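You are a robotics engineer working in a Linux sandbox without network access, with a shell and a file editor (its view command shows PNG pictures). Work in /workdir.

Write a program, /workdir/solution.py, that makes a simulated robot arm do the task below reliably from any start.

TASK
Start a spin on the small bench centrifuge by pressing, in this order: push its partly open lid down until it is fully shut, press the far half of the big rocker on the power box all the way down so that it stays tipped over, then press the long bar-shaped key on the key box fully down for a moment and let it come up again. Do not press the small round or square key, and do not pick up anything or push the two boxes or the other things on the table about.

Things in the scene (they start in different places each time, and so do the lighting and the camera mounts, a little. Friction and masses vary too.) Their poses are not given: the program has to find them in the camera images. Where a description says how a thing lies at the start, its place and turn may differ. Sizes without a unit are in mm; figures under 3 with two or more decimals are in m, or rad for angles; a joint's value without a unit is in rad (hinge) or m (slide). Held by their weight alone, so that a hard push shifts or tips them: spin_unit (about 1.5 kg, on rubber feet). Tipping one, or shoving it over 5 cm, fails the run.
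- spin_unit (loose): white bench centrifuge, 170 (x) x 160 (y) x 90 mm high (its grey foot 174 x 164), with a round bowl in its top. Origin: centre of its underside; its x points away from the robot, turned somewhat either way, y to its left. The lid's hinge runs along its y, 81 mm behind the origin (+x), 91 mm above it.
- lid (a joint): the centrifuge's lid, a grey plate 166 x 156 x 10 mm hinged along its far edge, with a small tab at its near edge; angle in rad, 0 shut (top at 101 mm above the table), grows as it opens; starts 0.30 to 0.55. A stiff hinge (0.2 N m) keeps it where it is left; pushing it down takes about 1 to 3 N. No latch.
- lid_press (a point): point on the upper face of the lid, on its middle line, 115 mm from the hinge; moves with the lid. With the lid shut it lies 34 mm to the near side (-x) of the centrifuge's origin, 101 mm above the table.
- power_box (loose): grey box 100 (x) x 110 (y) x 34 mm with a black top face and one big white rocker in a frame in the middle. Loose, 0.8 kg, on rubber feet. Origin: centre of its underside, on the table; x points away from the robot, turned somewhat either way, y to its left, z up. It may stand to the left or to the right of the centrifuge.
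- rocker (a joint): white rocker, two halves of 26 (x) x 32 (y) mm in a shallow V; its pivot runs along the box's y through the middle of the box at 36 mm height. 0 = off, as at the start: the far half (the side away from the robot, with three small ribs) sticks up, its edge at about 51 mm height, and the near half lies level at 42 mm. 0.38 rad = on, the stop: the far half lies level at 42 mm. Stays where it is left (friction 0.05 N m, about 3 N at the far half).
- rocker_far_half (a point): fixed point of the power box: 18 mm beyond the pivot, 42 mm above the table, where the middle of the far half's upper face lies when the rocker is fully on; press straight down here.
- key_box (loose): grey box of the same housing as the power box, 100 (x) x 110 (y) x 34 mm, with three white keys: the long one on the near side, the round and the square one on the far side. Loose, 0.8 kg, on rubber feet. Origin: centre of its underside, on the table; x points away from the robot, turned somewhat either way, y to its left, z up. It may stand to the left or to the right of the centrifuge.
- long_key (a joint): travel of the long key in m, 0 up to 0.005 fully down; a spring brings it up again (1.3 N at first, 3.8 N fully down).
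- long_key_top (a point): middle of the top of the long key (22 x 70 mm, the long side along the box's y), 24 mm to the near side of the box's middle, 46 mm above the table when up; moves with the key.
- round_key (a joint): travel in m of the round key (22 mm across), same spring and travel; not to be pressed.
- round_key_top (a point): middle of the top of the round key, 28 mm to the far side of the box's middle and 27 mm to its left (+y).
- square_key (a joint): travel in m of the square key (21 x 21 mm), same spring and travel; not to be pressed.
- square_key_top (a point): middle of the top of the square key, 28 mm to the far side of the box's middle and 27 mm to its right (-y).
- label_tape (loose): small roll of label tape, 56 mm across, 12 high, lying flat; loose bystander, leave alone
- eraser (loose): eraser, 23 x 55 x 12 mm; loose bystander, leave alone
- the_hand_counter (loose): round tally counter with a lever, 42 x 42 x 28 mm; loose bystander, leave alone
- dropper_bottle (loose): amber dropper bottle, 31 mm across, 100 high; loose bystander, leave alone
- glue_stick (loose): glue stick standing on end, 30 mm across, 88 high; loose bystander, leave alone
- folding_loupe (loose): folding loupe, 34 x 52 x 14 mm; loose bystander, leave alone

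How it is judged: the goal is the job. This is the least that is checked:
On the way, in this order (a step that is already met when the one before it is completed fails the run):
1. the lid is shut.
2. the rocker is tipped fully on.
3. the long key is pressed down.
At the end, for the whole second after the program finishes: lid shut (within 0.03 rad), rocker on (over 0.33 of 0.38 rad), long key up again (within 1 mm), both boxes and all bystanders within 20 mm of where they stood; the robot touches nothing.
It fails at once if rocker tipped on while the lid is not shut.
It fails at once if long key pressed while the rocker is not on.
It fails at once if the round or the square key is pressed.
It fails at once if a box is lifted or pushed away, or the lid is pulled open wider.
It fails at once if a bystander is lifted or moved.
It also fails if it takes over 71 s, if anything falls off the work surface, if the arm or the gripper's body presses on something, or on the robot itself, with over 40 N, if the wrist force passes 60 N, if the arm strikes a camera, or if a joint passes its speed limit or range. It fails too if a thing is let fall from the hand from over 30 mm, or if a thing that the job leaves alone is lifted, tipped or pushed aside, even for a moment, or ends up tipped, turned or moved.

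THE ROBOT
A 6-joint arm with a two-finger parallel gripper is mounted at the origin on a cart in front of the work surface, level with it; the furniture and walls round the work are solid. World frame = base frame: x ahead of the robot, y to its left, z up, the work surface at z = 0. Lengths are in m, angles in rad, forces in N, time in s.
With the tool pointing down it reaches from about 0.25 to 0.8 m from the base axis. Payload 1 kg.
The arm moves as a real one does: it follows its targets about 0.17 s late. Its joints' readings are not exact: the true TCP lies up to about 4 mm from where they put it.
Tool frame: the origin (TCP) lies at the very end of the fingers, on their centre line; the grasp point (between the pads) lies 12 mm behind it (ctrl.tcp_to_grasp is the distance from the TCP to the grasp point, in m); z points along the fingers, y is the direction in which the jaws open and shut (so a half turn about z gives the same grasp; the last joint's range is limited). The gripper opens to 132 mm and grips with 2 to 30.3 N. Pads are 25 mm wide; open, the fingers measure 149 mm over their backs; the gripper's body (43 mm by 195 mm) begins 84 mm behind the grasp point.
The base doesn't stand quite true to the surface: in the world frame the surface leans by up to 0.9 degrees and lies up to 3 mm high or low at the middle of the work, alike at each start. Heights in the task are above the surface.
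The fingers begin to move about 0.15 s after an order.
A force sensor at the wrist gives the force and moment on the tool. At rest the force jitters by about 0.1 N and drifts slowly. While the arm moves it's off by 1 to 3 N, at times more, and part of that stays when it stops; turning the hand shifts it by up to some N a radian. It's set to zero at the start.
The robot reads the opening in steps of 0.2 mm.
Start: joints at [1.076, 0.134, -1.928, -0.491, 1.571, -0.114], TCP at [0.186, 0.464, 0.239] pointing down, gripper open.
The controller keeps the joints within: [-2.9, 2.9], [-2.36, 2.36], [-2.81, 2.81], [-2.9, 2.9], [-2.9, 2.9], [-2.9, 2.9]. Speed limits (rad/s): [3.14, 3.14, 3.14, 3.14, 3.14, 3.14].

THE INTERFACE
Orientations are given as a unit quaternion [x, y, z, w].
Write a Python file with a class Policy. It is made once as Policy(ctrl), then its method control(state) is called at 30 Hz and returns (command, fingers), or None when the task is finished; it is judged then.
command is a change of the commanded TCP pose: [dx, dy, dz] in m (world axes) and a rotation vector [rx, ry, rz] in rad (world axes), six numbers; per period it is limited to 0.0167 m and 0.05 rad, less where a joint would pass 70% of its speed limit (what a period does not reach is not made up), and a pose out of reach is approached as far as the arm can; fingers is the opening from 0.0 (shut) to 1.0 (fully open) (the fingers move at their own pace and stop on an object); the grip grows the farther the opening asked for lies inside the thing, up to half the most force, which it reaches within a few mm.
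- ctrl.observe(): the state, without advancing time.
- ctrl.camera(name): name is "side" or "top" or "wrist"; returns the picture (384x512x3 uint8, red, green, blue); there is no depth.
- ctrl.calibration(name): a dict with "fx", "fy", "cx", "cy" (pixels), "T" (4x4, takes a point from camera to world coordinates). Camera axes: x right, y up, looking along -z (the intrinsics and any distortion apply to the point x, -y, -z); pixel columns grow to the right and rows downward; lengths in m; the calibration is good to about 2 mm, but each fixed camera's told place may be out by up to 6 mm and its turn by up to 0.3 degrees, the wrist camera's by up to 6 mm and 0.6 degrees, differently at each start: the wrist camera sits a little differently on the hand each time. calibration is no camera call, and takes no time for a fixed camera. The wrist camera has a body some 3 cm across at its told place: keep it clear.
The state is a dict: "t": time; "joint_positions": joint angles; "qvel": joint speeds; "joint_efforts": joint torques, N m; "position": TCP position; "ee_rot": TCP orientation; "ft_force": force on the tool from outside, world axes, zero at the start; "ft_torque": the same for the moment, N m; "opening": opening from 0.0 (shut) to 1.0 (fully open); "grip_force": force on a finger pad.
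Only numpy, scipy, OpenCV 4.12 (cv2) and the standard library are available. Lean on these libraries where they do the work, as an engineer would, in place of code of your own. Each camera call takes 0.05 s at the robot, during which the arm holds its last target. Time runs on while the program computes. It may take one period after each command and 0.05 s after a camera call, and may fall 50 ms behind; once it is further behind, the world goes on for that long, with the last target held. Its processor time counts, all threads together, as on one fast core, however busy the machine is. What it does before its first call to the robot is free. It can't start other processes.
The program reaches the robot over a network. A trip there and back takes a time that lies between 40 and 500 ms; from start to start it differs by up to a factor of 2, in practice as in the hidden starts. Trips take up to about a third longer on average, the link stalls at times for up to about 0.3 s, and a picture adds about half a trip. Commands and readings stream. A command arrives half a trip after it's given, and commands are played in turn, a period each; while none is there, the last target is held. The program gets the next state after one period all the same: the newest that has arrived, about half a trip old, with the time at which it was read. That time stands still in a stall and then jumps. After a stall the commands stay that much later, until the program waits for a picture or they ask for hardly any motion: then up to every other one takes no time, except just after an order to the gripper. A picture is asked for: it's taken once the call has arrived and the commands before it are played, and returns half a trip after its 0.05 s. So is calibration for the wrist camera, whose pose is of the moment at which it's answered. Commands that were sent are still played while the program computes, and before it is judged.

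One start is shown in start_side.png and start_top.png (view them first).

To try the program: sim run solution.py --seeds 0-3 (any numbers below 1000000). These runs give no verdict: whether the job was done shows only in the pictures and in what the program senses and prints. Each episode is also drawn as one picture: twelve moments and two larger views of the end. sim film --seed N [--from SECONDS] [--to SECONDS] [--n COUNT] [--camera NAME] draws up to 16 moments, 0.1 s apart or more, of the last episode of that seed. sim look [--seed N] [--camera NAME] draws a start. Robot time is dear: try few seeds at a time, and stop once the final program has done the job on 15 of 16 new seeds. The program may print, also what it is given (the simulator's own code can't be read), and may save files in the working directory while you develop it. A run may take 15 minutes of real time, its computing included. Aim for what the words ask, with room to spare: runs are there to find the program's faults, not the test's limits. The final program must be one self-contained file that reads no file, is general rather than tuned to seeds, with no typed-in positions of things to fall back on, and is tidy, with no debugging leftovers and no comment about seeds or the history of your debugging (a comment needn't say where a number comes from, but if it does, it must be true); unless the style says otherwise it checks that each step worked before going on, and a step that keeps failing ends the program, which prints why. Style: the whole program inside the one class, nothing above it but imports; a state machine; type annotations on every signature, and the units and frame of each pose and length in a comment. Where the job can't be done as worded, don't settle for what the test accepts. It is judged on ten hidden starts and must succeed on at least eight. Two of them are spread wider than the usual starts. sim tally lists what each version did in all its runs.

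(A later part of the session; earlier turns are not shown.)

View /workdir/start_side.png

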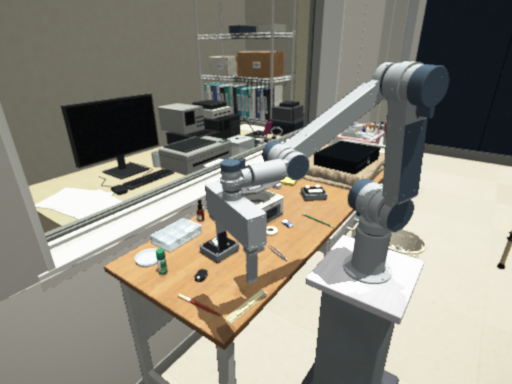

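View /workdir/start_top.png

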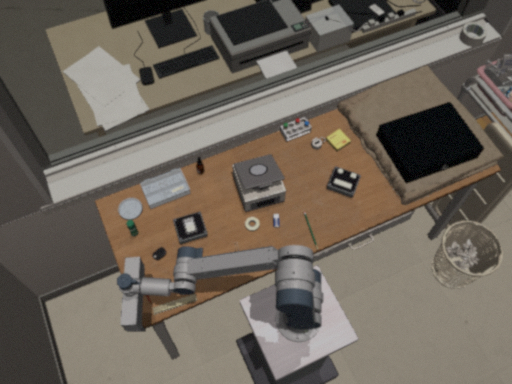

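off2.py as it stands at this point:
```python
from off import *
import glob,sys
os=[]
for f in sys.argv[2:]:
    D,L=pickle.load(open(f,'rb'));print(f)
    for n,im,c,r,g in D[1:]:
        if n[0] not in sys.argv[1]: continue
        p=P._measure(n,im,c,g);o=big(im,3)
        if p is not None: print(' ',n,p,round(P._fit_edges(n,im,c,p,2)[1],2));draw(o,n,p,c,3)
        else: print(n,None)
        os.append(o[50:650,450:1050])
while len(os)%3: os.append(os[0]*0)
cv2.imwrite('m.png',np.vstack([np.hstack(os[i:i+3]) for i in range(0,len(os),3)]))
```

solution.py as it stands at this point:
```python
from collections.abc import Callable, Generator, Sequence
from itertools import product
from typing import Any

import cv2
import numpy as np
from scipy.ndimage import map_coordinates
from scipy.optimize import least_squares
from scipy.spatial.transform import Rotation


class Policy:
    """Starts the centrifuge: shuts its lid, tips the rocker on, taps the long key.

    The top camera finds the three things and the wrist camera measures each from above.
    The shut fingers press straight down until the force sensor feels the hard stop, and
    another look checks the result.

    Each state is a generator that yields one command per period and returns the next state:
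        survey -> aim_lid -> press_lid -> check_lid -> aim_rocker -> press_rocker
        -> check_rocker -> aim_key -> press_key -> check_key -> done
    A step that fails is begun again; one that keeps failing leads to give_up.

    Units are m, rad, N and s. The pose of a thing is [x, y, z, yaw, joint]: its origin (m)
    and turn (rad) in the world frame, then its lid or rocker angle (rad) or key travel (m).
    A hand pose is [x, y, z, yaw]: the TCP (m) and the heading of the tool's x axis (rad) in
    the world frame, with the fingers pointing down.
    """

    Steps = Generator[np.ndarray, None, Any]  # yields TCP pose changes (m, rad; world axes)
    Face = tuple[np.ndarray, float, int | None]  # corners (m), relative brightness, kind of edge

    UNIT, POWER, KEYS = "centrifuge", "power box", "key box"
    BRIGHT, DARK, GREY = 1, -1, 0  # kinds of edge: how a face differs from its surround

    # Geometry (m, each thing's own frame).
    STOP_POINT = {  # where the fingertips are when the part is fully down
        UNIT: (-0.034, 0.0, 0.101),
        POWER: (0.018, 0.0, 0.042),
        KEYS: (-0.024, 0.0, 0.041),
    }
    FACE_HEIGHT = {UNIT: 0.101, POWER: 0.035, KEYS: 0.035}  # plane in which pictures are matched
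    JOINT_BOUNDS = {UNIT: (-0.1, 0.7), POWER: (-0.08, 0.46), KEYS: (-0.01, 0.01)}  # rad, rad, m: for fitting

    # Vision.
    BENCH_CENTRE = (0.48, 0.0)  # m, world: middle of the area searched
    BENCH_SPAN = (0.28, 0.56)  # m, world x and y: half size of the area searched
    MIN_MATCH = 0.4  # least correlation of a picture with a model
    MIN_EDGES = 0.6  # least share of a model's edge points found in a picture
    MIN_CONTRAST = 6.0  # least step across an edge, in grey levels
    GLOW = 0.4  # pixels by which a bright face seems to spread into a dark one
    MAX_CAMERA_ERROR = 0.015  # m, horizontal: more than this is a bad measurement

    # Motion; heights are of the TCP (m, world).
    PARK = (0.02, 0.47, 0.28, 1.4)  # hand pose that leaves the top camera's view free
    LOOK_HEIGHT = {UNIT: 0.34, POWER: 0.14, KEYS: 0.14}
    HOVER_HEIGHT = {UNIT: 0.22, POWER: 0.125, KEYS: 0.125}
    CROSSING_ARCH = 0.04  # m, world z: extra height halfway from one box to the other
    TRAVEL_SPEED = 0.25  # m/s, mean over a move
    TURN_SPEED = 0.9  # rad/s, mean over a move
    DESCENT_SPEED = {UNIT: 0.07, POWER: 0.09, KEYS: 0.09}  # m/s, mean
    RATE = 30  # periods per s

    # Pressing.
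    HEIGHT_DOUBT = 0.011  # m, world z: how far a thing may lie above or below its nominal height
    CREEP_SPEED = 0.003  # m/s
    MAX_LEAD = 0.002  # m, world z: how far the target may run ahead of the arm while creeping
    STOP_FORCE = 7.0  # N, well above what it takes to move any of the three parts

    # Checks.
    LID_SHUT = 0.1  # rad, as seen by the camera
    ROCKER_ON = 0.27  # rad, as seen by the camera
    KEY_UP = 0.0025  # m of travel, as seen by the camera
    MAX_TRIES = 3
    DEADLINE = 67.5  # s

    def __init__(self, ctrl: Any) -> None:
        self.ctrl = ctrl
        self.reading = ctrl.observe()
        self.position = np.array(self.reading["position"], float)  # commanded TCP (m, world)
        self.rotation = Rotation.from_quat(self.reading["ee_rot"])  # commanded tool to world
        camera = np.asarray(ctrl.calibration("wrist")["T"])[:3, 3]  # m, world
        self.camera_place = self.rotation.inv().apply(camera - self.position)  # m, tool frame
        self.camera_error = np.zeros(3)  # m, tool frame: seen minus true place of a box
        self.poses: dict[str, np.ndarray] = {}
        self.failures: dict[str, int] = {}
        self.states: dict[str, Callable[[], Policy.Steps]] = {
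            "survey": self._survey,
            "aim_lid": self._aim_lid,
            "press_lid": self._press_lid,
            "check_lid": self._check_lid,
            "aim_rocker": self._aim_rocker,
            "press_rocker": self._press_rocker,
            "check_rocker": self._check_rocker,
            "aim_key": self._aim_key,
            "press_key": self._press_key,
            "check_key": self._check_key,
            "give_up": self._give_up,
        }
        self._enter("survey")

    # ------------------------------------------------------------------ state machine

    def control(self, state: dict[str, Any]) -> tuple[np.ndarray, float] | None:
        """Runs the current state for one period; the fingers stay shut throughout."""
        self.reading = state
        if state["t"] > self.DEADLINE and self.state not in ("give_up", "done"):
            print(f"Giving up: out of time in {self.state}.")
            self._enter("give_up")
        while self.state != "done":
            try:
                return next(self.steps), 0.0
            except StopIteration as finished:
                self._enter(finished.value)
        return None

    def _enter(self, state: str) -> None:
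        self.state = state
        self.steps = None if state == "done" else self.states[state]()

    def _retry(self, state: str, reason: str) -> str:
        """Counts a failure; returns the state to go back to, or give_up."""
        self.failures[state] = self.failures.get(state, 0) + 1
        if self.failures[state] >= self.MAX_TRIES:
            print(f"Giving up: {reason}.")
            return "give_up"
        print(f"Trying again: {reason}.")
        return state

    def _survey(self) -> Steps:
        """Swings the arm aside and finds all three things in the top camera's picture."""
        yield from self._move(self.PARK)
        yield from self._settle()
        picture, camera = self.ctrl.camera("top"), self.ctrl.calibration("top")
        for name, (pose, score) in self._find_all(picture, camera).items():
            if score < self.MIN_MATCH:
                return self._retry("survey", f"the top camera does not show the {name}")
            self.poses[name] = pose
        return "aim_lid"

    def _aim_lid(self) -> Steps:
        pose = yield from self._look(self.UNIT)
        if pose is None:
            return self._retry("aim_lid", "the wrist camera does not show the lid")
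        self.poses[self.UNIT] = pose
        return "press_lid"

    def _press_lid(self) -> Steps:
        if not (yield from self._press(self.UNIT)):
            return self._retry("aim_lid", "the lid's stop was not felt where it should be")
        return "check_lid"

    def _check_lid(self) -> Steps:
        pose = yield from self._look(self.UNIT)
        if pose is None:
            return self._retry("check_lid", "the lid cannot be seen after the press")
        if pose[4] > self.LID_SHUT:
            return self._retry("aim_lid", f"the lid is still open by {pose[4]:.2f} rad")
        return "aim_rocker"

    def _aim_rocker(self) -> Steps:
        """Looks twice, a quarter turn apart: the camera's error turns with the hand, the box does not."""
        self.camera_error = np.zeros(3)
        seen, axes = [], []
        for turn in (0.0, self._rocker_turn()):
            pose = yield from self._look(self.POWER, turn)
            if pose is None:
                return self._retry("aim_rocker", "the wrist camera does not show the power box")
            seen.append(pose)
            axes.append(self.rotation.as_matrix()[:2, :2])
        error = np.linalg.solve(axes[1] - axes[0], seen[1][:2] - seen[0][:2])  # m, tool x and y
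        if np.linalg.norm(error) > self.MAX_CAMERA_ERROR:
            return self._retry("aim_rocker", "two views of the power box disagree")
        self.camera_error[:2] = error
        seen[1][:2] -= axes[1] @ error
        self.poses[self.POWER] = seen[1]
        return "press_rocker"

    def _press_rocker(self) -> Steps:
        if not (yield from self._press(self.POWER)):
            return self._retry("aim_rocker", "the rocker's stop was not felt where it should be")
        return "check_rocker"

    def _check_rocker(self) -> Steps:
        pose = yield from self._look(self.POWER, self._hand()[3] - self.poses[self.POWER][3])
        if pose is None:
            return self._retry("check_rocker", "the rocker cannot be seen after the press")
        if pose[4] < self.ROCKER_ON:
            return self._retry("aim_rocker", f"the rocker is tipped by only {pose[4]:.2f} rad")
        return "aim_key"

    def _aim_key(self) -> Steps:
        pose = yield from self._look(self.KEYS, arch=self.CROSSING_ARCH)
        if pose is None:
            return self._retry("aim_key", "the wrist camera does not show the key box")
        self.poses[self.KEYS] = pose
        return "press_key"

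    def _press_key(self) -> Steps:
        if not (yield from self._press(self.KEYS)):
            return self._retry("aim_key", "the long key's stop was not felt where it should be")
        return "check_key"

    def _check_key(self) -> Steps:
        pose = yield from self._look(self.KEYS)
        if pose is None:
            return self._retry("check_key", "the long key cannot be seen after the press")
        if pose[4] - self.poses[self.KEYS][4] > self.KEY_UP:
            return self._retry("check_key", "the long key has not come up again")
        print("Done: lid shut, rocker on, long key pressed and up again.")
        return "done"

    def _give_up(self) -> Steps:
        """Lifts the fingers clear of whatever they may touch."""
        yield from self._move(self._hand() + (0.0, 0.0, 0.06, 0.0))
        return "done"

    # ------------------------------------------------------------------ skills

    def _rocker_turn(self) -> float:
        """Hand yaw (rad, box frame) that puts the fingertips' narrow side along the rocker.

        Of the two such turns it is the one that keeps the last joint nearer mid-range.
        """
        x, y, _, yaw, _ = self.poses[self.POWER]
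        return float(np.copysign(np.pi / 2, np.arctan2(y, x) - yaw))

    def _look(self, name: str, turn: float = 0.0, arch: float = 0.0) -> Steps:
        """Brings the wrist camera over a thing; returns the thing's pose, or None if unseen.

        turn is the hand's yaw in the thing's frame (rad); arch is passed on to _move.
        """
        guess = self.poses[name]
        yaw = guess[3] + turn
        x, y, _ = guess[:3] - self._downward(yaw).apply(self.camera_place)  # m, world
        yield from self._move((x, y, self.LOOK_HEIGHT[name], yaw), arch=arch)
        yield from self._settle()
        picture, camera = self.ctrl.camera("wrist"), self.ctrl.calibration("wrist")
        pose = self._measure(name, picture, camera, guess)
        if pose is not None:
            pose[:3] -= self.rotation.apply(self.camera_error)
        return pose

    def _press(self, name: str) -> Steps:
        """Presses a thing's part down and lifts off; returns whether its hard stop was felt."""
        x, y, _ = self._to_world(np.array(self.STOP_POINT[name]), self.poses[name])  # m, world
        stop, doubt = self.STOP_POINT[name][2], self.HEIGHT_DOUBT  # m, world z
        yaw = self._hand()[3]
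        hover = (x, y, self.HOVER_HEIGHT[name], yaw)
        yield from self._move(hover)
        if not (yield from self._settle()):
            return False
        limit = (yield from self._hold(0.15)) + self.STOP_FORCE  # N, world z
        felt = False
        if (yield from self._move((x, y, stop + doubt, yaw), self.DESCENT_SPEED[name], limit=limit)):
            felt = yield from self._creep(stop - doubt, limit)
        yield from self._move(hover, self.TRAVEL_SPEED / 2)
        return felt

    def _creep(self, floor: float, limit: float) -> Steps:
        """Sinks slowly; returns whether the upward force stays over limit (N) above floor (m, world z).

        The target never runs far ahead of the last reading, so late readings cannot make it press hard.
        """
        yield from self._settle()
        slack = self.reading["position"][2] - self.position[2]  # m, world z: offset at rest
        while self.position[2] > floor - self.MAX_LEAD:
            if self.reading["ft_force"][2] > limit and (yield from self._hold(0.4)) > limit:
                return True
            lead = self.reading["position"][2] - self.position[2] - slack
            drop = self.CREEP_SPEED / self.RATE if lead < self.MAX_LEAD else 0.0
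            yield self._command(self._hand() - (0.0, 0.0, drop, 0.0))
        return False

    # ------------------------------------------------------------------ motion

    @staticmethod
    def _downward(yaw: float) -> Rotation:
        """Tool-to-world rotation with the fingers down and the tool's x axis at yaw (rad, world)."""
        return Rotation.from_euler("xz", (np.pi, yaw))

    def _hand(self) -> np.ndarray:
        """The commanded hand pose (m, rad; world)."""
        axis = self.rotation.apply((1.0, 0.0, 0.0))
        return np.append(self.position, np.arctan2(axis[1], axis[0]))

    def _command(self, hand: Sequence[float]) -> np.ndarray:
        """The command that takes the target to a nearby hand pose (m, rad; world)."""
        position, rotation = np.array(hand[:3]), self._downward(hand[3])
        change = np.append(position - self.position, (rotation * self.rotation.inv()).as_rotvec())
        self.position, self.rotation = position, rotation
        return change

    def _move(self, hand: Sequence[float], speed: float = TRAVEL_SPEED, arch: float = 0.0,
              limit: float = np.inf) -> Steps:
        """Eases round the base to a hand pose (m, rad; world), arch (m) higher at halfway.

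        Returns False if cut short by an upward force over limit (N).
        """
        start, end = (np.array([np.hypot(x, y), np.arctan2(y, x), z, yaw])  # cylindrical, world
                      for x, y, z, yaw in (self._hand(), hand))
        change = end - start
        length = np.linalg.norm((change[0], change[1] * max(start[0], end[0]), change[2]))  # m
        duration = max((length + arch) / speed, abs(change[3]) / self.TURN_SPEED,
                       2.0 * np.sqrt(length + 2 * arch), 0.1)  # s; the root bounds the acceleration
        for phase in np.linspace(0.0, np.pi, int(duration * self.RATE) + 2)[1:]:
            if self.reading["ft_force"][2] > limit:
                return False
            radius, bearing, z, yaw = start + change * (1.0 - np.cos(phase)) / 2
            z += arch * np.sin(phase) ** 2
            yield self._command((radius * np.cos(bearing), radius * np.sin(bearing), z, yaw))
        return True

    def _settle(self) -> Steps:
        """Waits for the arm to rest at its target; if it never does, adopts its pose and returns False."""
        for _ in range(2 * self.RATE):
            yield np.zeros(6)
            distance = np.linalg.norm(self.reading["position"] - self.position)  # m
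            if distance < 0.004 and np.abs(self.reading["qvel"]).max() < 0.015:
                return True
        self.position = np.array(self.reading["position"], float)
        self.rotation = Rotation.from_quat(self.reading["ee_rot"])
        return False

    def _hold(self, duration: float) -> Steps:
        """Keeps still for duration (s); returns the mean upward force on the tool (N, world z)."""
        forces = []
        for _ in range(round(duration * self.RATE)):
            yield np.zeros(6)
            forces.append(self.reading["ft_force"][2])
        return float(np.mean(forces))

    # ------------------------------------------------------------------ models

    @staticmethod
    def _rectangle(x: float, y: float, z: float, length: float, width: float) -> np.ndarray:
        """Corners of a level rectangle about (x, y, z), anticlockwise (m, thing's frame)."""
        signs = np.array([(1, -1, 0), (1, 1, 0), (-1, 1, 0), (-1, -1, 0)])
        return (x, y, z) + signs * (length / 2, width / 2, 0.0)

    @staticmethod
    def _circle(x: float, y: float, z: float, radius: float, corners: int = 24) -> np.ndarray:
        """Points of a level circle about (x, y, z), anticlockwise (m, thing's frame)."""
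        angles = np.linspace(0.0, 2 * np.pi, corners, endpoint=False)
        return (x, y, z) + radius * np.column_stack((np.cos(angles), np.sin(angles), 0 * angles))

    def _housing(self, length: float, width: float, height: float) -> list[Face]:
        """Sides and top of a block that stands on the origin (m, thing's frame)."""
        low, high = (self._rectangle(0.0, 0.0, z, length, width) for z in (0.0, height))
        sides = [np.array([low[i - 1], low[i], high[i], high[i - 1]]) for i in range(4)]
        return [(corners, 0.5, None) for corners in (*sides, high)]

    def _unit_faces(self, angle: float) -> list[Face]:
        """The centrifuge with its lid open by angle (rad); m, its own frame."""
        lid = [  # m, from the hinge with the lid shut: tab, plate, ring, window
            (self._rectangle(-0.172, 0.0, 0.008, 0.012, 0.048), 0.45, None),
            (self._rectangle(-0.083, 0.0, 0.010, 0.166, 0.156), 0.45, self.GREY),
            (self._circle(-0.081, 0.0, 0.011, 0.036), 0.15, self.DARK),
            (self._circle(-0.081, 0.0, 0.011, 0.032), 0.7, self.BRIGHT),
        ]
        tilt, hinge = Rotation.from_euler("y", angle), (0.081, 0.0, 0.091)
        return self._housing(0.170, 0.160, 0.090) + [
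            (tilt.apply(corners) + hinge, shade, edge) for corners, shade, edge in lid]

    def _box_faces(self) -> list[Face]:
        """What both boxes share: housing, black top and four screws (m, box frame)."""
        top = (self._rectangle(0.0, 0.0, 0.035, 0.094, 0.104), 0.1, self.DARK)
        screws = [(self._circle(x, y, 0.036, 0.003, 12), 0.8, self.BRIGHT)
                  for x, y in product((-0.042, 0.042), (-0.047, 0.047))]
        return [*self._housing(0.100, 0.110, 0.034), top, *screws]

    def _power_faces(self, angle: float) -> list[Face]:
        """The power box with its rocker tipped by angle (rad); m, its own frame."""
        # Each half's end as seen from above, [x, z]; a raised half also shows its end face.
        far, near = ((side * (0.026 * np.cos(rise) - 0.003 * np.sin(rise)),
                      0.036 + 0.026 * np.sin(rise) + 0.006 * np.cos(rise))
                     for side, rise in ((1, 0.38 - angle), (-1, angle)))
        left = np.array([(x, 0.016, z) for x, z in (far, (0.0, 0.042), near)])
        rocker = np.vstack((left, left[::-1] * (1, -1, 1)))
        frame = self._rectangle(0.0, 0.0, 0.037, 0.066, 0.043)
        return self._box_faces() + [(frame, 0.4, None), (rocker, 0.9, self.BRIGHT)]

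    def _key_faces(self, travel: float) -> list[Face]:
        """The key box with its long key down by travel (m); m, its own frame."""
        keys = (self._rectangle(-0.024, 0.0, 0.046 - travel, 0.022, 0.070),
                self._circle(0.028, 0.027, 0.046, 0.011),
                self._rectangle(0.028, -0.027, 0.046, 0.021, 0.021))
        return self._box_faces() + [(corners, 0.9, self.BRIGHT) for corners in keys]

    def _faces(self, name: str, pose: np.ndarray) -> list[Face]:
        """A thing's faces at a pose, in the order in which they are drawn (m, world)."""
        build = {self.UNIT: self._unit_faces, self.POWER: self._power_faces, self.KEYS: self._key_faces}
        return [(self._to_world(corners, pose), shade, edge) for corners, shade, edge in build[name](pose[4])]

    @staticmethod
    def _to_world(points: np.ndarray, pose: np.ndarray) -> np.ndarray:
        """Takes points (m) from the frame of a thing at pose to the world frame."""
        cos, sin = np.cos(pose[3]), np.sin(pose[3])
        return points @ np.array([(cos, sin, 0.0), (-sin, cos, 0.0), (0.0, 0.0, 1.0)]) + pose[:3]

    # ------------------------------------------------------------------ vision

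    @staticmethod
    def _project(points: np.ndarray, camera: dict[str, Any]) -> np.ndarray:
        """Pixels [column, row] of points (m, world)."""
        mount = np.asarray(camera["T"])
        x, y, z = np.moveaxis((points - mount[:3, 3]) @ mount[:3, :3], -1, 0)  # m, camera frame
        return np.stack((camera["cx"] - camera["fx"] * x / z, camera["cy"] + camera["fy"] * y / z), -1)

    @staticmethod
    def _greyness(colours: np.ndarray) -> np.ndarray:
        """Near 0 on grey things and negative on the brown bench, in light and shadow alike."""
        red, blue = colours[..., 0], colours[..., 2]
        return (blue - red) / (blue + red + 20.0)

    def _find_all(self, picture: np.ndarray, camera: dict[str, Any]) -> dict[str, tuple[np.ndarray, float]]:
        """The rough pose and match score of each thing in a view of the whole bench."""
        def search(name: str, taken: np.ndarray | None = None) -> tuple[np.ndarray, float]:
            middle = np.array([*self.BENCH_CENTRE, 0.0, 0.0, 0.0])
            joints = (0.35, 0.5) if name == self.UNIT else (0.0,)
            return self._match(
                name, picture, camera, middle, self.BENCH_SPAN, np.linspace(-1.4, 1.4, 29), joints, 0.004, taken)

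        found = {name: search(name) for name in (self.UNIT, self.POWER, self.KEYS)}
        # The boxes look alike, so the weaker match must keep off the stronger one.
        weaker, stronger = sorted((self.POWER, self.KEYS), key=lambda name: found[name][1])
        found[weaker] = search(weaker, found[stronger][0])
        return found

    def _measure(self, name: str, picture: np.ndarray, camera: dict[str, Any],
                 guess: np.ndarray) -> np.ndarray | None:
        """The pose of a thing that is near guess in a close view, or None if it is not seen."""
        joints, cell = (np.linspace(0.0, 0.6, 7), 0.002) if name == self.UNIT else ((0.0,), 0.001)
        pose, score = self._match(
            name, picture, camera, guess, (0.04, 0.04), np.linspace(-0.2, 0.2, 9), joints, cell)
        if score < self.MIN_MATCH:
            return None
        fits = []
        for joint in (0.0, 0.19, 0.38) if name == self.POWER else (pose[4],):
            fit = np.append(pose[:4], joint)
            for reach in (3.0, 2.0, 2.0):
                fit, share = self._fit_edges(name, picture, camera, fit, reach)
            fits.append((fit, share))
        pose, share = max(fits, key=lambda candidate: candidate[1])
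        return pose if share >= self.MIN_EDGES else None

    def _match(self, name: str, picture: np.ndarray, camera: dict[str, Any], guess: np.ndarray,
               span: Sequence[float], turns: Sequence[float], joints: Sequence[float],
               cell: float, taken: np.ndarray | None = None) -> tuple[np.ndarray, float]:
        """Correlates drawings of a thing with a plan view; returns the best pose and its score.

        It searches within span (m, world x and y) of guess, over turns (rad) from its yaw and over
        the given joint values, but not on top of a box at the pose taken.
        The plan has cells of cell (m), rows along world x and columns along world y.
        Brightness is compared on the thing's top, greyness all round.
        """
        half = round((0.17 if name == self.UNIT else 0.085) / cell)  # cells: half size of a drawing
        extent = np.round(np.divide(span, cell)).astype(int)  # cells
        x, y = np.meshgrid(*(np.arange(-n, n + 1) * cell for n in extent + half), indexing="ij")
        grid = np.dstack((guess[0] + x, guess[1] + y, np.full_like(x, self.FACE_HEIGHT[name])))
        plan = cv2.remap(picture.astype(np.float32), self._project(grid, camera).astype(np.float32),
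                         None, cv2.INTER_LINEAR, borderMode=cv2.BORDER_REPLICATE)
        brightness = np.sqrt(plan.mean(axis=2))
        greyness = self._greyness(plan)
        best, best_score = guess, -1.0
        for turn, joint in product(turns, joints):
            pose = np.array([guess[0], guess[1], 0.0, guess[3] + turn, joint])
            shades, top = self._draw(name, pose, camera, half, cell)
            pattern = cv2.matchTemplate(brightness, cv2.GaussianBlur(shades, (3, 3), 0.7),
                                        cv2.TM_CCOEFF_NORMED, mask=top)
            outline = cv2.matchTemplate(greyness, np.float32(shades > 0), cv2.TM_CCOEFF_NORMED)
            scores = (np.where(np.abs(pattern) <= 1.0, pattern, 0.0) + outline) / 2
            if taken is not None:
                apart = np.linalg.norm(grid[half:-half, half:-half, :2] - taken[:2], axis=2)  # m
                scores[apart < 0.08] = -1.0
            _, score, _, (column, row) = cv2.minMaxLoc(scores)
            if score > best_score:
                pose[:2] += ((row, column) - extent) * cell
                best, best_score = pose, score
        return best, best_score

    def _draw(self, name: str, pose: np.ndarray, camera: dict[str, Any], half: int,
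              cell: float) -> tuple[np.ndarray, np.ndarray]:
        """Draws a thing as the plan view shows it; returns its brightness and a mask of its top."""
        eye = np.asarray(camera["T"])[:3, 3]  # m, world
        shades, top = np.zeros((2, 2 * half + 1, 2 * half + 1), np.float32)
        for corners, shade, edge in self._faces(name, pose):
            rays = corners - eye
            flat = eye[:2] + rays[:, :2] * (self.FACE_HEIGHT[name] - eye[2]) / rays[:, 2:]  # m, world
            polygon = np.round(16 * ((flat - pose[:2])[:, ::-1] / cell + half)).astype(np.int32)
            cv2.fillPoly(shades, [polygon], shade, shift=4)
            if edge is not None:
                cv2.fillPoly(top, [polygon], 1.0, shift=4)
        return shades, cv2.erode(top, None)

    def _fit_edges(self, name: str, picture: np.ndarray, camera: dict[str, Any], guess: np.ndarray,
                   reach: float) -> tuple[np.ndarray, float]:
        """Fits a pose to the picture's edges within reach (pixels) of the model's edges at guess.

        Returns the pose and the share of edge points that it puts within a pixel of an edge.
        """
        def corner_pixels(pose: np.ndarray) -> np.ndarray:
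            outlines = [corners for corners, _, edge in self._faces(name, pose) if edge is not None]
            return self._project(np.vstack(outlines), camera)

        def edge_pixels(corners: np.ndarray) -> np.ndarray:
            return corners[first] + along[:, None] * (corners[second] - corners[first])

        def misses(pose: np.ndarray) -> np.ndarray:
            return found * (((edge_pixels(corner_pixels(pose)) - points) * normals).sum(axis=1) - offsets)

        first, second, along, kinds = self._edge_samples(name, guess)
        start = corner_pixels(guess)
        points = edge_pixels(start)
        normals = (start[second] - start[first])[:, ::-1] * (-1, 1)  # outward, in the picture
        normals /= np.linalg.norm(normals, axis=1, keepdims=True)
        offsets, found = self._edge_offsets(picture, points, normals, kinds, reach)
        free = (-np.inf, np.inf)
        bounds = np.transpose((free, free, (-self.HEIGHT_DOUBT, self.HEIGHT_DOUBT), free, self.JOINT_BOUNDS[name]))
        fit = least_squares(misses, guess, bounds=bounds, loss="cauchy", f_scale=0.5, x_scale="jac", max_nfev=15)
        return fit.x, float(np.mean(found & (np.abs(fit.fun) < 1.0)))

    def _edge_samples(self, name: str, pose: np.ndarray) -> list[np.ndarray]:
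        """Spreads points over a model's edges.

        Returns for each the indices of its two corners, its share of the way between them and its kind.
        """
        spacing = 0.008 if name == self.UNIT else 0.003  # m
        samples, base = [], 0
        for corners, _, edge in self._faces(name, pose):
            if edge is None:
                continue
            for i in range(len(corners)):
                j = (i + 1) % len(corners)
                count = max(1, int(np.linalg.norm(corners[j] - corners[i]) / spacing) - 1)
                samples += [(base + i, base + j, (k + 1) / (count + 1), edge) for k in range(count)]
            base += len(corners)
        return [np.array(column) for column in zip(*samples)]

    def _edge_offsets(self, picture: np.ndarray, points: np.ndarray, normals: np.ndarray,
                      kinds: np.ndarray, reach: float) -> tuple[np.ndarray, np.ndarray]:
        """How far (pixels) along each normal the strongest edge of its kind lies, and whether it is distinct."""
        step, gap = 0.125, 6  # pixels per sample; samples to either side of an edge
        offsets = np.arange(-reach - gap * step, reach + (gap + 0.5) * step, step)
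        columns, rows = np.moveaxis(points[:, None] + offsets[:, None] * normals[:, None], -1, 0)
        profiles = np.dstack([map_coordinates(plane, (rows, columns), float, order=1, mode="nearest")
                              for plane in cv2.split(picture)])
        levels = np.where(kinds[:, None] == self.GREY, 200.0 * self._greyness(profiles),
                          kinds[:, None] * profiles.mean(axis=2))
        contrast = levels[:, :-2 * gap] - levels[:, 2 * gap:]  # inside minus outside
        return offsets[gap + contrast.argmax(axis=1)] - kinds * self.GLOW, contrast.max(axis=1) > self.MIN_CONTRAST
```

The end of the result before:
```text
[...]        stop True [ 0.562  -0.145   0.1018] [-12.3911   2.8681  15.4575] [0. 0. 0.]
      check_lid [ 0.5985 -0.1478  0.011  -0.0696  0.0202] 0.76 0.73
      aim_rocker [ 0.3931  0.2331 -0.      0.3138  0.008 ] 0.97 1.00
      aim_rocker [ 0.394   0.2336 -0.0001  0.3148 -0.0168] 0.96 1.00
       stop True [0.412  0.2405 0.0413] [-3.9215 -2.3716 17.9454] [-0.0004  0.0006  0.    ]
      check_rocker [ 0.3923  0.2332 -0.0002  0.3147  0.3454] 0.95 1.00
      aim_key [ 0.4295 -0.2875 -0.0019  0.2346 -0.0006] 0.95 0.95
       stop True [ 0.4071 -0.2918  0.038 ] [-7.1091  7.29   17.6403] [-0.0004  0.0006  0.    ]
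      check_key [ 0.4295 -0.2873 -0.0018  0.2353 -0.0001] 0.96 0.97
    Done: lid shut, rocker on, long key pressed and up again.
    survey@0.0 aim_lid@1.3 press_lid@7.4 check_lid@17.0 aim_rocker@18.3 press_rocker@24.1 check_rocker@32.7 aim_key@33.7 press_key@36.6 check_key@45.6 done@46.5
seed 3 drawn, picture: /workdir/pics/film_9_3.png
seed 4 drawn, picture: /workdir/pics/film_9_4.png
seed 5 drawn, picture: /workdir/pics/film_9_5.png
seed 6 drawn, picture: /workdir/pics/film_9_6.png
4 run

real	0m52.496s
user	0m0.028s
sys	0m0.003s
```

```bash
cd /workdir; python3 off2.py c d/r92452.pk d/r91413.pk d/r17401.pk; cat > fp.py <<'E'
import pickle,numpy as np,cv2,sys
rows=[]
for f in sys.argv[1:]:
    D,L=pickle.load(open(f,'rb'))
    hi=np.where(L[:,9]>6)[0]; gs=np.split(hi,np.where(np.diff(hi)>60)[0]+1); row=[]
    for g in gs[:3]:
        S=L[g[0]-200:g[-1]+25]; z0=L[g,6].min(); o=np.full((300,500,3),255,'u1')
        for k in range(0,25,5): o[:,20+k*20]=200
        for k in range(0,13,2): o[260-k*20]=200
        cv2.polylines(o,[np.c_[20+(S[:,6]-z0)*2e4,260-S[:,9]*20].astype('i4')],False,(200,0,0)); row.append(o)
    rows.append(np.hstack(row))
cv2.imwrite('f.png',np.vstack(rows))
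E
python3 fp.py d/r92452.pk d/r91413.pk d/r17401.pk d/r9634.pk d/r23027.pk
```

View /workdir/m.png

View /workdir/f.png

```text
d/r92452.pk
  centrifuge [ 0.5318 -0.1224  0.0023 -0.0199  0.4235] 0.87
  centrifuge [ 0.5342 -0.1223  0.011  -0.0218  0.0066] 0.73
d/r91413.pk
  centrifuge [ 0.5994 -0.1462 -0.0044  0.0684  0.4747] 0.7
  centrifuge [ 0.6017 -0.1462  0.0085  0.0684 -0.0425] 0.75
d/r17401.pk
  centrifuge [ 0.5093  0.0201 -0.0035 -0.2823  0.5293] 0.83
  centrifuge [ 0.5118  0.02    0.0109 -0.2853 -0.0441] 0.79
```

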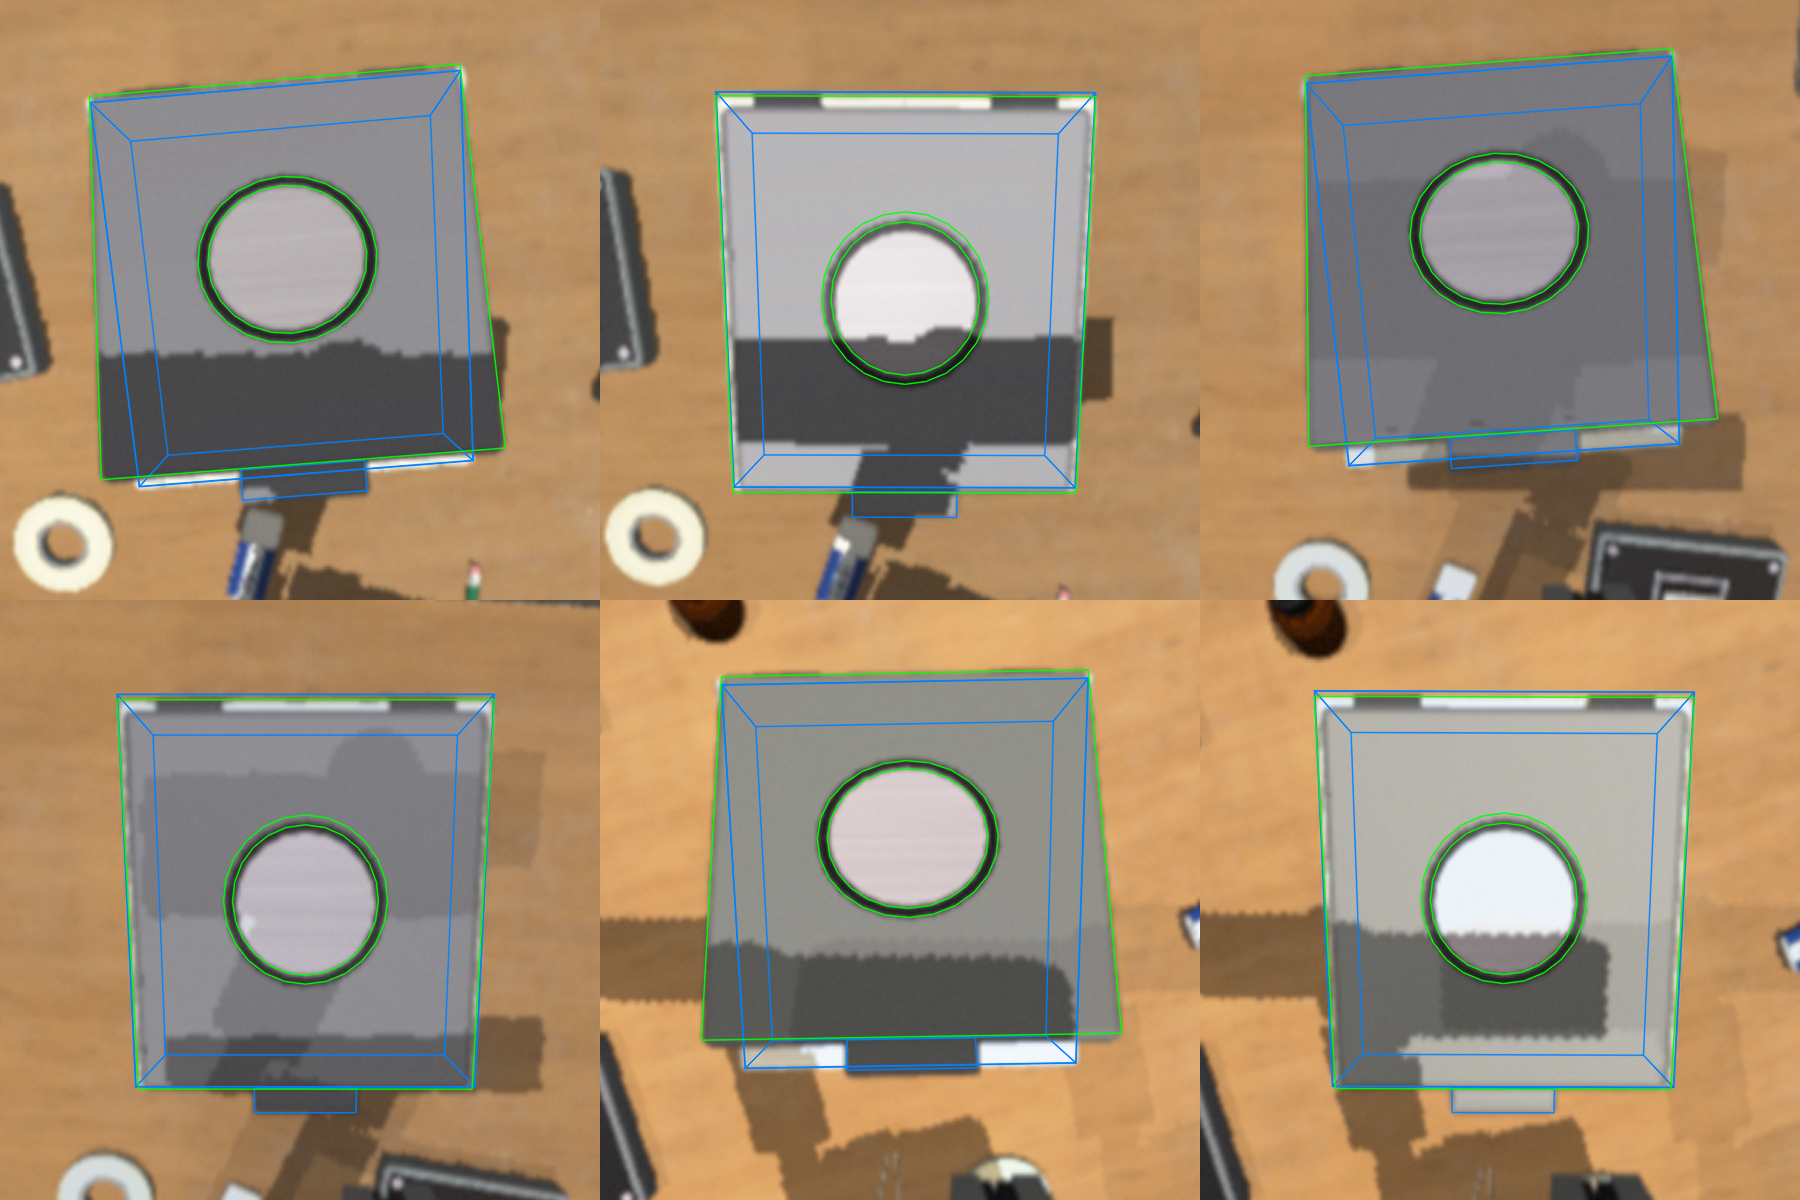

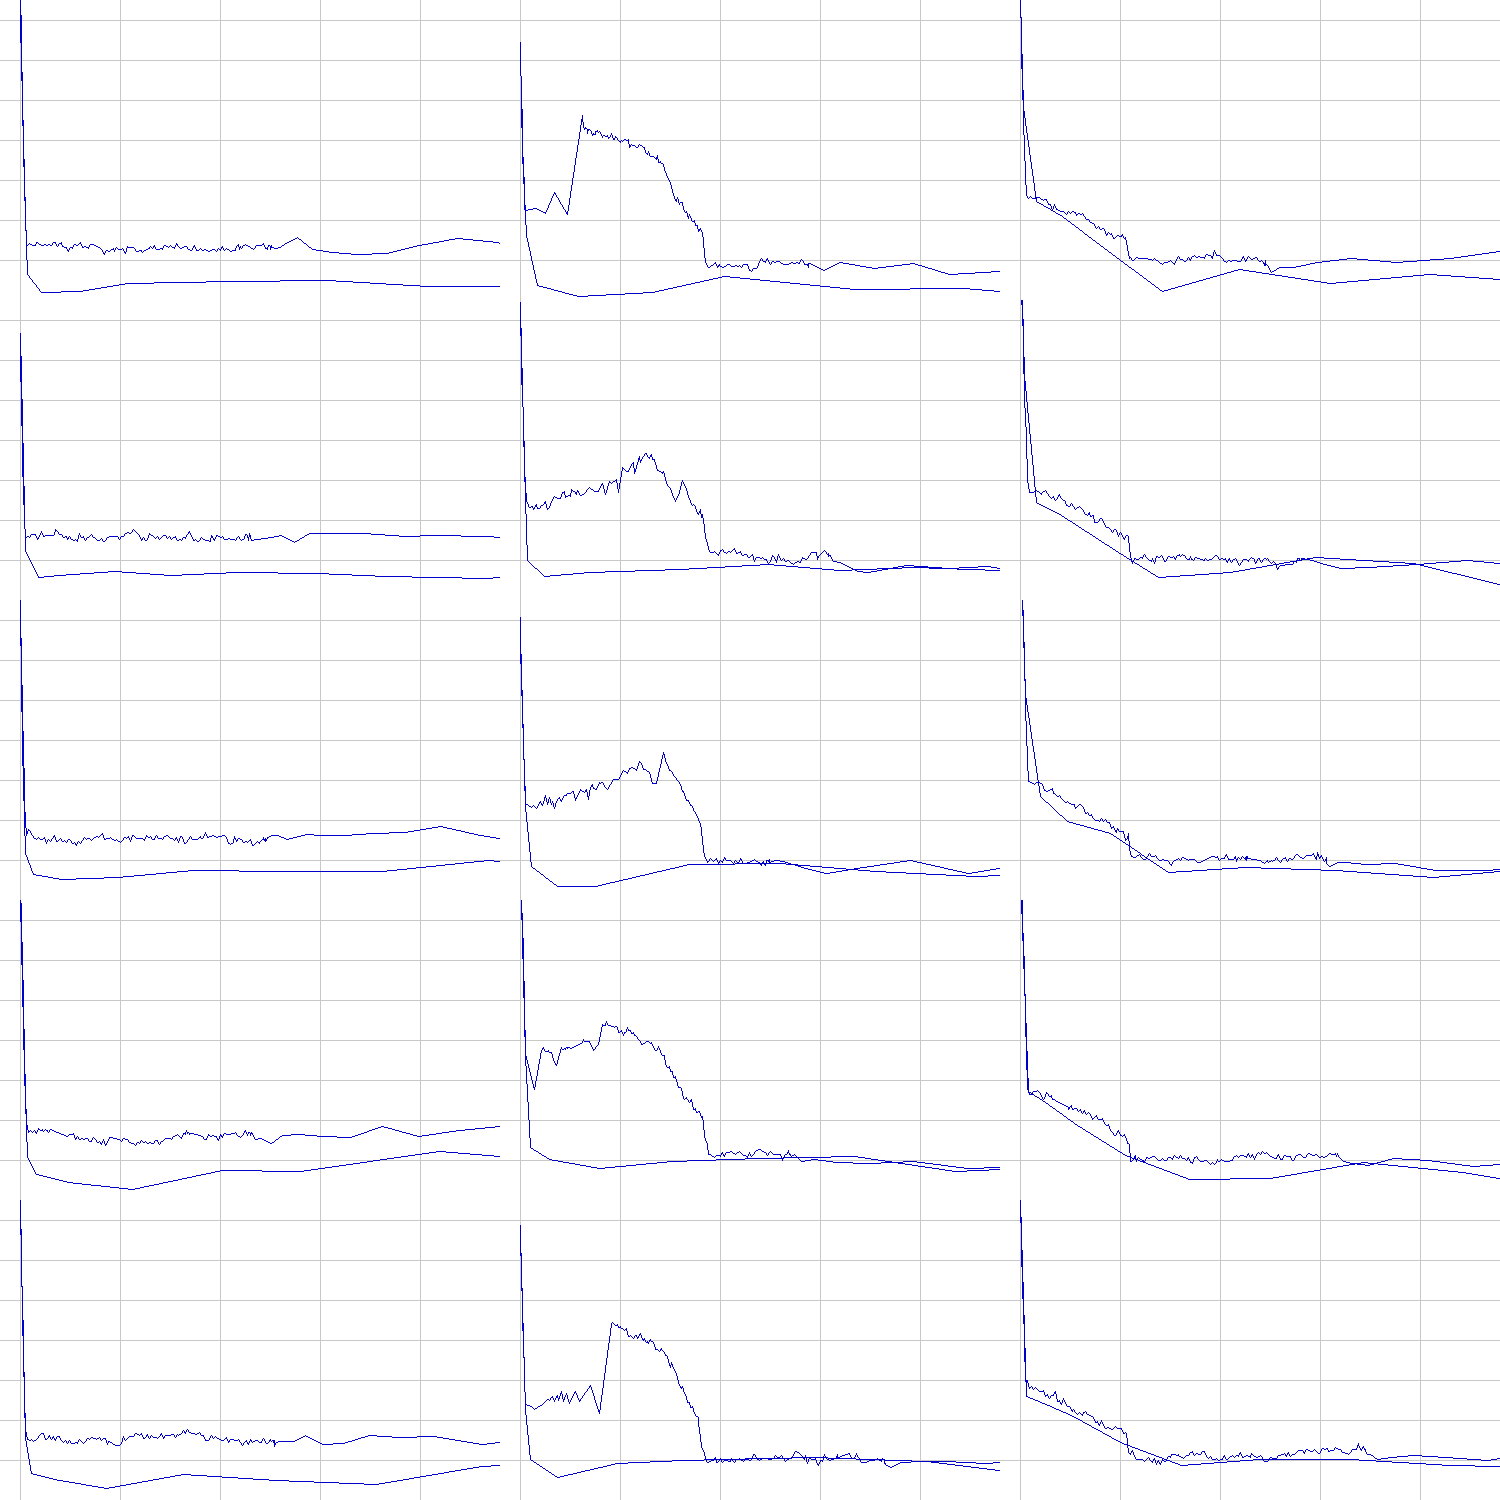

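```bash
cd /workdir; python3 - <<'E'
s=open('solution.py').read()
def rep(a,b):
    global s
    assert s.count(a)==1,a
    s=s.replace(a,b)
def between(a,b,new):
    global s
    i=s.index(a);j=s.index(b,i);s=s[:i]+new+s[j:]
between("        lid = [  # m, from","    def _box_faces",'''        lid = (self._rectangle(-0.172, 0.0, 0.008, 0.012, 0.048),  # m, from the hinge, lid shut
               self._rectangle(-0.083, 0.0, 0.010, 0.166, 0.156),
               self._circle(-0.081, 0.0, 0.011, 0.036),
               self._circle(-0.081, 0.0, 0.011, 0.032))
        tilt, hinge = Rotation.from_euler("y", angle), (0.081, 0.0, 0.091)
        tab, plate, ring, window = (tilt.apply(corners) + hinge for corners in lid)
        plate[:2] = (0.086, -0.080, 0.096), (0.086, 0.080, 0.096)  # its outline takes in the hinge
        return [*self._housing(0.170, 0.160, 0.090), (tab, 0.45, None), (plate, 0.45, self.GREY),
                (ring, 0.15, self.DARK), (window, 0.65, self.BRIGHT)]

''')
between("    def _press(self","    # ------------------------------------------------------------------ motion",'''    def _press(self, name: str) -> Steps:
        """Presses a thing's part down and stays there; returns whether its hard stop was felt."""
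        x, y, _ = self._to_world(np.array(self.STOP_POINT[name]), self.poses[name])  # m, world
        stop = self.STOP_POINT[name][2]  # m, world z
        yaw = self._hand()[3]
        yield from self._move((x, y, self.HOVER_HEIGHT[name], yaw))
        if not (yield from self._settle()):
            return False
        self.force_bias = self.force_bias + (yield from self._hold(0.15))
        near = (x, y, stop + self.HEIGHT_DOUBT, yaw)  # hand pose
        if not (yield from self._move(near, self.DESCENT_SPEED, limit=self.STOP_FORCE[name])):
            return False
        return (yield from self._creep(stop - self.HEIGHT_DOUBT, self.STOP_FORCE[name]))

    def _creep(self, floor: float, limit: float) -> Steps:
        """Sinks slowly; returns whether the upward force stays over limit (N) above floor (m, world z).

        The target never runs far ahead of the last reading, so late readings cannot make it press
        hard, and it gives way to sideways force, so the fingertips do not drag the thing along.
        """
        yield from self._settle()
        start = self.position[:2]  # m, world
        slack = self.reading["position"][2] - self.position[2]  # m, world z: offset at rest
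        while self.position[2] > floor - self.MAX_LEAD:
            if self._force()[2] > limit and (yield from self._hold(0.4))[2] > limit:
                return True
            hand, sideways = self._hand(), self._force()[:2]
            push = sideways - np.clip(sideways, -self.FORCE_NOISE, self.FORCE_NOISE)  # N, world
            hand[:2] = np.clip(hand[:2] + push * self.GIVE / self.RATE, start - self.MAX_GIVE, start + self.MAX_GIVE)
            if self.reading["position"][2] - hand[2] - slack < self.MAX_LEAD:
                hand[2] -= self.CREEP_SPEED / self.RATE
            yield self._command(hand)
        return False

    def _feel_spring(self) -> Steps:
        """Rises slowly off the key's stop; returns how hard (N) it still pushes near the top of its travel."""
        bottom = self.reading["position"][2]  # m, world z
        rises, forces = [], []  # m above the stop, N upward
        while self.position[2] < bottom + 0.02 and self.reading["position"][2] < bottom + 0.008:
            yield self._command(self._hand() + (0.0, 0.0, self.RELEASE_SPEED / self.RATE, 0.0))
            rises.append(self.reading["position"][2] - bottom)
            forces.append(self._force()[2])
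        touching, clear = (np.interp(np.linspace(*stretch), np.maximum.accumulate(rises), forces).mean()
                           for stretch in ((0.0035, 0.0048), (0.006, 0.008)))
        return float(touching - clear)

    def _lift(self, name: str) -> Steps:
        """Rises straight up off a thing."""
        x, y, _, yaw = self._hand()
        yield from self._move((x, y, self.HOVER_HEIGHT[name], yaw), self.TRAVEL_SPEED / 2)

''')
between("    def _hold(self","    # ------------------------------------------------------------------ models",'''    def _hold(self, duration: float) -> Steps:
        """Keeps still for duration (s); returns the mean force on the tool (N, world axes)."""
        forces = []
        for _ in range(round(duration * self.RATE)):
            yield np.zeros(6)
            forces.append(self._force())
        return np.mean(forces, axis=0)

    def _force(self) -> np.ndarray:
        """Force on the tool (N, world axes), less what the sensor read in free air before the press."""
        return self.reading["ft_force"] - self.force_bias

''')
for n in("UNIT","POWER"):
    rep(f"        if not (yield from self._press(self.{n})):\n",f"        felt = yield from self._press(self.{n})\n        yield from self._lift(self.{n})\n        if not felt:\n")
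rep("self._press(self.KEYS)):\n","self._press(self.KEYS)):\n            yield from self._lift(self.KEYS)\n")
between("    def _check_key",'        print("Done','''    def _check_key(self) -> Steps:
        spring = yield from self._feel_spring()
        yield from self._lift(self.KEYS)
        yield from self._settle()
        if spring < self.KEY_SPRING:
            return self._retry("aim_key", "the long key did not follow the fingers up")
''')
between("    KEY_UP =","    MAX_TRIES","    KEY_SPRING = 0.6  # N: least push of a key that has come up again\n")
between("    MAX_LEAD =","\n    # Checks",'''    RELEASE_SPEED = 0.008  # m/s
    MAX_LEAD = 0.003  # m, world z: how far the target may run ahead of the arm while creeping
    STOP_FORCE = {UNIT: 7.0, POWER: 10.0, KEYS: 7.0}  # N, well above what it takes to move the part
    FORCE_NOISE = 1.0  # N: sideways force that is ignored
    GIVE = 0.0004  # m/s per N of sideways force
    MAX_GIVE = 0.005  # m, world x and y
''')
rep("{UNIT: 0.07, POWER: 0.09, KEYS: 0.09}  # m/s, mean","0.08  # m/s, mean over a move")
rep("        self.poses: dict","        self.force_bias = np.zeros(3)  # N, world axes\n        self.poses: dict")
rep("""the hard stop, and
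    another look checks the result.""","""the hard stop.
    Another look checks the lid and the rocker; the key is felt coming up again.""")
# the lead limit must never be able to stall the press below the stop force
rep('''            if self.reading["position"][2] - hand[2] - slack < self.MAX_LEAD:
                hand[2] -= self.CREEP_SPEED / self.RATE
''','''            lead = self.reading["position"][2] - hand[2] - slack  # m, world z
            hand[2] -= self.CREEP_SPEED / self.RATE * (1.0 if lead < self.MAX_LEAD else 0.3)
''')
rep("MAX_LEAD = 0.003  # m, world z: how far the target may run ahead of the arm while creeping","MAX_LEAD = 0.002  # m, world z: the creep slows once its target is this far ahead of the arm")
rep("""        The target never runs far ahead of the last reading, so late readings cannot make it press
        hard, and it gives way""","""        The target slows when it gets ahead of the last reading, so late readings do not make it press
        hard, and it gives way""")
open('solution.py','w').write(s)
E
python3 off2.py c d/r*.pk; cat solution.py tail.py > dev.py; cat >> tail.py <<'E'
    def _feel_spring(s):
        r=yield from super()._feel_spring();print('   spring',round(r,2));return r
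E
cat solution.py tail.py > dev.py;  sim run dev.py --seeds 3,7,8
```

```text
d/r17401.pk
  centrifuge [ 0.5104  0.0198 -0.0053 -0.2827  0.521 ] 0.82
  centrifuge [ 0.5097  0.0206  0.0017 -0.2854  0.0309] 0.74
d/r23027.pk
  centrifuge [ 0.5284 -0.1629 -0.0002  0.3653  0.4725] 0.77
  centrifuge [ 0.5279 -0.1639  0.0047  0.3656  0.0383] 0.68
d/r91413.pk
  centrifuge [ 0.6006 -0.1461 -0.0078  0.0674  0.4794] 0.76
  centrifuge [ 0.5995 -0.1464 -0.0003  0.0699  0.0289] 0.7
d/r92452.pk
  centrifuge [ 0.5321 -0.1223  0.0007 -0.0208  0.4167] 0.85
  centrifuge [ 0.5318 -0.1223  0.0064 -0.0235  0.0279] 0.72
d/r9634.pk
  centrifuge [ 0.5965 -0.1478  0.0025 -0.0692  0.5209] 0.8
  centrifuge [ 0.596  -0.1478  0.0082 -0.0704  0.024 ] 0.72
seed 3: ran (45.88 s, 3.25 s of it while the program computed)
  peaks (forces smoothed over 0.04 s; joint_speed as a share of its limit): {'wrist_N': 16.46, 'joint_speed': 0.48}
  printed:
    tag 92452
    [ 0.524 -0.128  0.     0.5  ] 0.80; [ 0.468 -0.36  -0.6    0.   ] 0.93; [0.544 0.068 0.1   0.   ] 0.91;
      aim_lid [ 0.5318 -0.1221  0.0012 -0.0236  0.4186] 0.64 0.89
       stop True [ 0.4981 -0.1208  0.1008] [-9.3765  2.1532 11.715 ] [0. 0. 0.]
      check_lid [ 0.5318 -0.1222  0.0059 -0.0234  0.0329] 0.55 0.72
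      aim_rocker [ 0.4708 -0.3579 -0.0031 -0.5492 -0.0425] 0.91 0.98
      aim_rocker [ 0.4709 -0.3589 -0.0016 -0.5476 -0.0678] 0.96 0.90
       stop True [ 0.4881 -0.3688  0.0402] [-4.9587  4.4399 15.0641] [ 0.0001 -0.0007  0.    ]
      check_rocker [ 0.4703 -0.3592 -0.0024 -0.5504  0.3511] 0.96 0.96
      aim_key [ 0.5496  0.0741  0.0008  0.0753 -0.0011] 0.92 0.86
       stop True [0.5262 0.0722 0.0416] [-6.912  -0.2841 12.2492] [ 0.0001 -0.0007  0.    ]
       spring 1.24
    Done: lid shut, rocker on, long key pressed and up again.
    survey@0.0 aim_lid@1.2 press_lid@6.8 check_lid@16.3 aim_rocker@17.5 press_rocker@22.4 check_rocker@30.6 aim_key@31.6 press_key@34.9 check_key@42.0 done@44.5
seed 7: ran (49.01 s, 3.28 s of it while the program computed)
  peaks (forces smoothed over 0.04 s; joint_speed as a share of its limit): {'wrist_N': 24.64, 'joint_speed': 0.49}
  printed:
    tag 92285
    [ 0.504 -0.092 -0.5    0.5  ] 0.88; [ 0.404 -0.312  0.1    0.   ] 0.90; [0.388 0.288 0.    0.   ] 0.89;
      aim_lid [ 0.5067 -0.0973 -0.0017 -0.3687  0.3932] 0.74 0.86
       stop True [ 0.4755 -0.0845  0.1004] [-14.0328   3.6346  18.8861] [0. 0. 0.]
      check_lid [ 0.5063 -0.0969  0.0045 -0.3737  0.0292] 0.71 0.70
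      aim_rocker [ 0.4    -0.3129 -0.0059  0.1533 -0.0074] 0.92 1.00
      aim_rocker [ 0.4039 -0.3146 -0.0045  0.1517 -0.0236] 0.95 0.99
       stop True [ 0.4205 -0.3119  0.0393] [-8.3685  4.6971 10.9011] [-0.0008 -0.0029  0.    ]
      check_rocker [ 0.4035 -0.3147 -0.0047  0.1519  0.3243] 0.95 1.00
      aim_key [ 0.386   0.2879 -0.0026 -0.0217 -0.0014] 0.93 0.97
       stop True [0.3634 0.2862 0.0398] [-9.1143 -6.7642 19.4292] [-0.0008 -0.0029  0.    ]
       spring 2.02
    Done: lid shut, rocker on, long key pressed and up again.
    survey@0.0 aim_lid@1.5 press_lid@6.8 check_lid@16.9 aim_rocker@18.1 press_rocker@23.3 check_rocker@32.7 aim_key@33.7 press_key@37.0 check_key@45.0 done@47.6
seed 8: ran (47.33 s, 3.32 s of it while the program computed)
  peaks (forces smoothed over 0.04 s; joint_speed as a share of its limit): {'wrist_N': 26.1, 'joint_speed': 0.47}
  printed:
    tag 18419
    [ 0.584 -0.048  0.2    0.5  ] 0.71; [ 0.488  0.108 -0.2    0.   ] 0.91; [ 0.388 -0.292 -0.5    0.   ] 0.92;
      aim_lid [ 0.5986 -0.0466  0.0019  0.3622  0.3211] 0.65 0.85
       stop True [ 0.5671 -0.0582  0.1023] [-11.8528   1.5518  14.2432] [0. 0. 0.]
      check_lid [ 0.5986 -0.0477  0.0067  0.3619  0.0184] 0.60 0.73
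      aim_rocker [ 0.4918  0.1132 -0.0024 -0.2242 -0.0278] 0.92 1.00
      aim_rocker [ 0.4912  0.1101 -0.0017 -0.2243 -0.0657] 0.94 1.00
       stop True [0.5127 0.1081 0.0423] [-17.1363  -2.7055  18.7246] [-0.0016 -0.0015  0.    ]
      check_rocker [ 0.4908  0.1102 -0.0021 -0.2244  0.3087] 0.95 1.00
      aim_key [ 0.3956 -0.2913 -0.005  -0.5203 -0.0007] 0.90 0.95
       stop True [ 0.3758 -0.2809  0.0375] [-8.9274  8.9312 16.6699] [-0.0016 -0.0015  0.    ]
       spring 1.36
    Done: lid shut, rocker on, long key pressed and up again.
    survey@0.0 aim_lid@1.3 press_lid@6.9 check_lid@16.3 aim_rocker@17.4 press_rocker@22.7 check_rocker@30.9 aim_key@31.9 press_key@34.8 check_key@43.4 done@45.9
seed 3 drawn, picture: /workdir/pics/film_12_3.png
seed 7 drawn, picture: /workdir/pics/film_12_7.png
seed 8 drawn, picture: /workdir/pics/film_12_8.png
3 run
```

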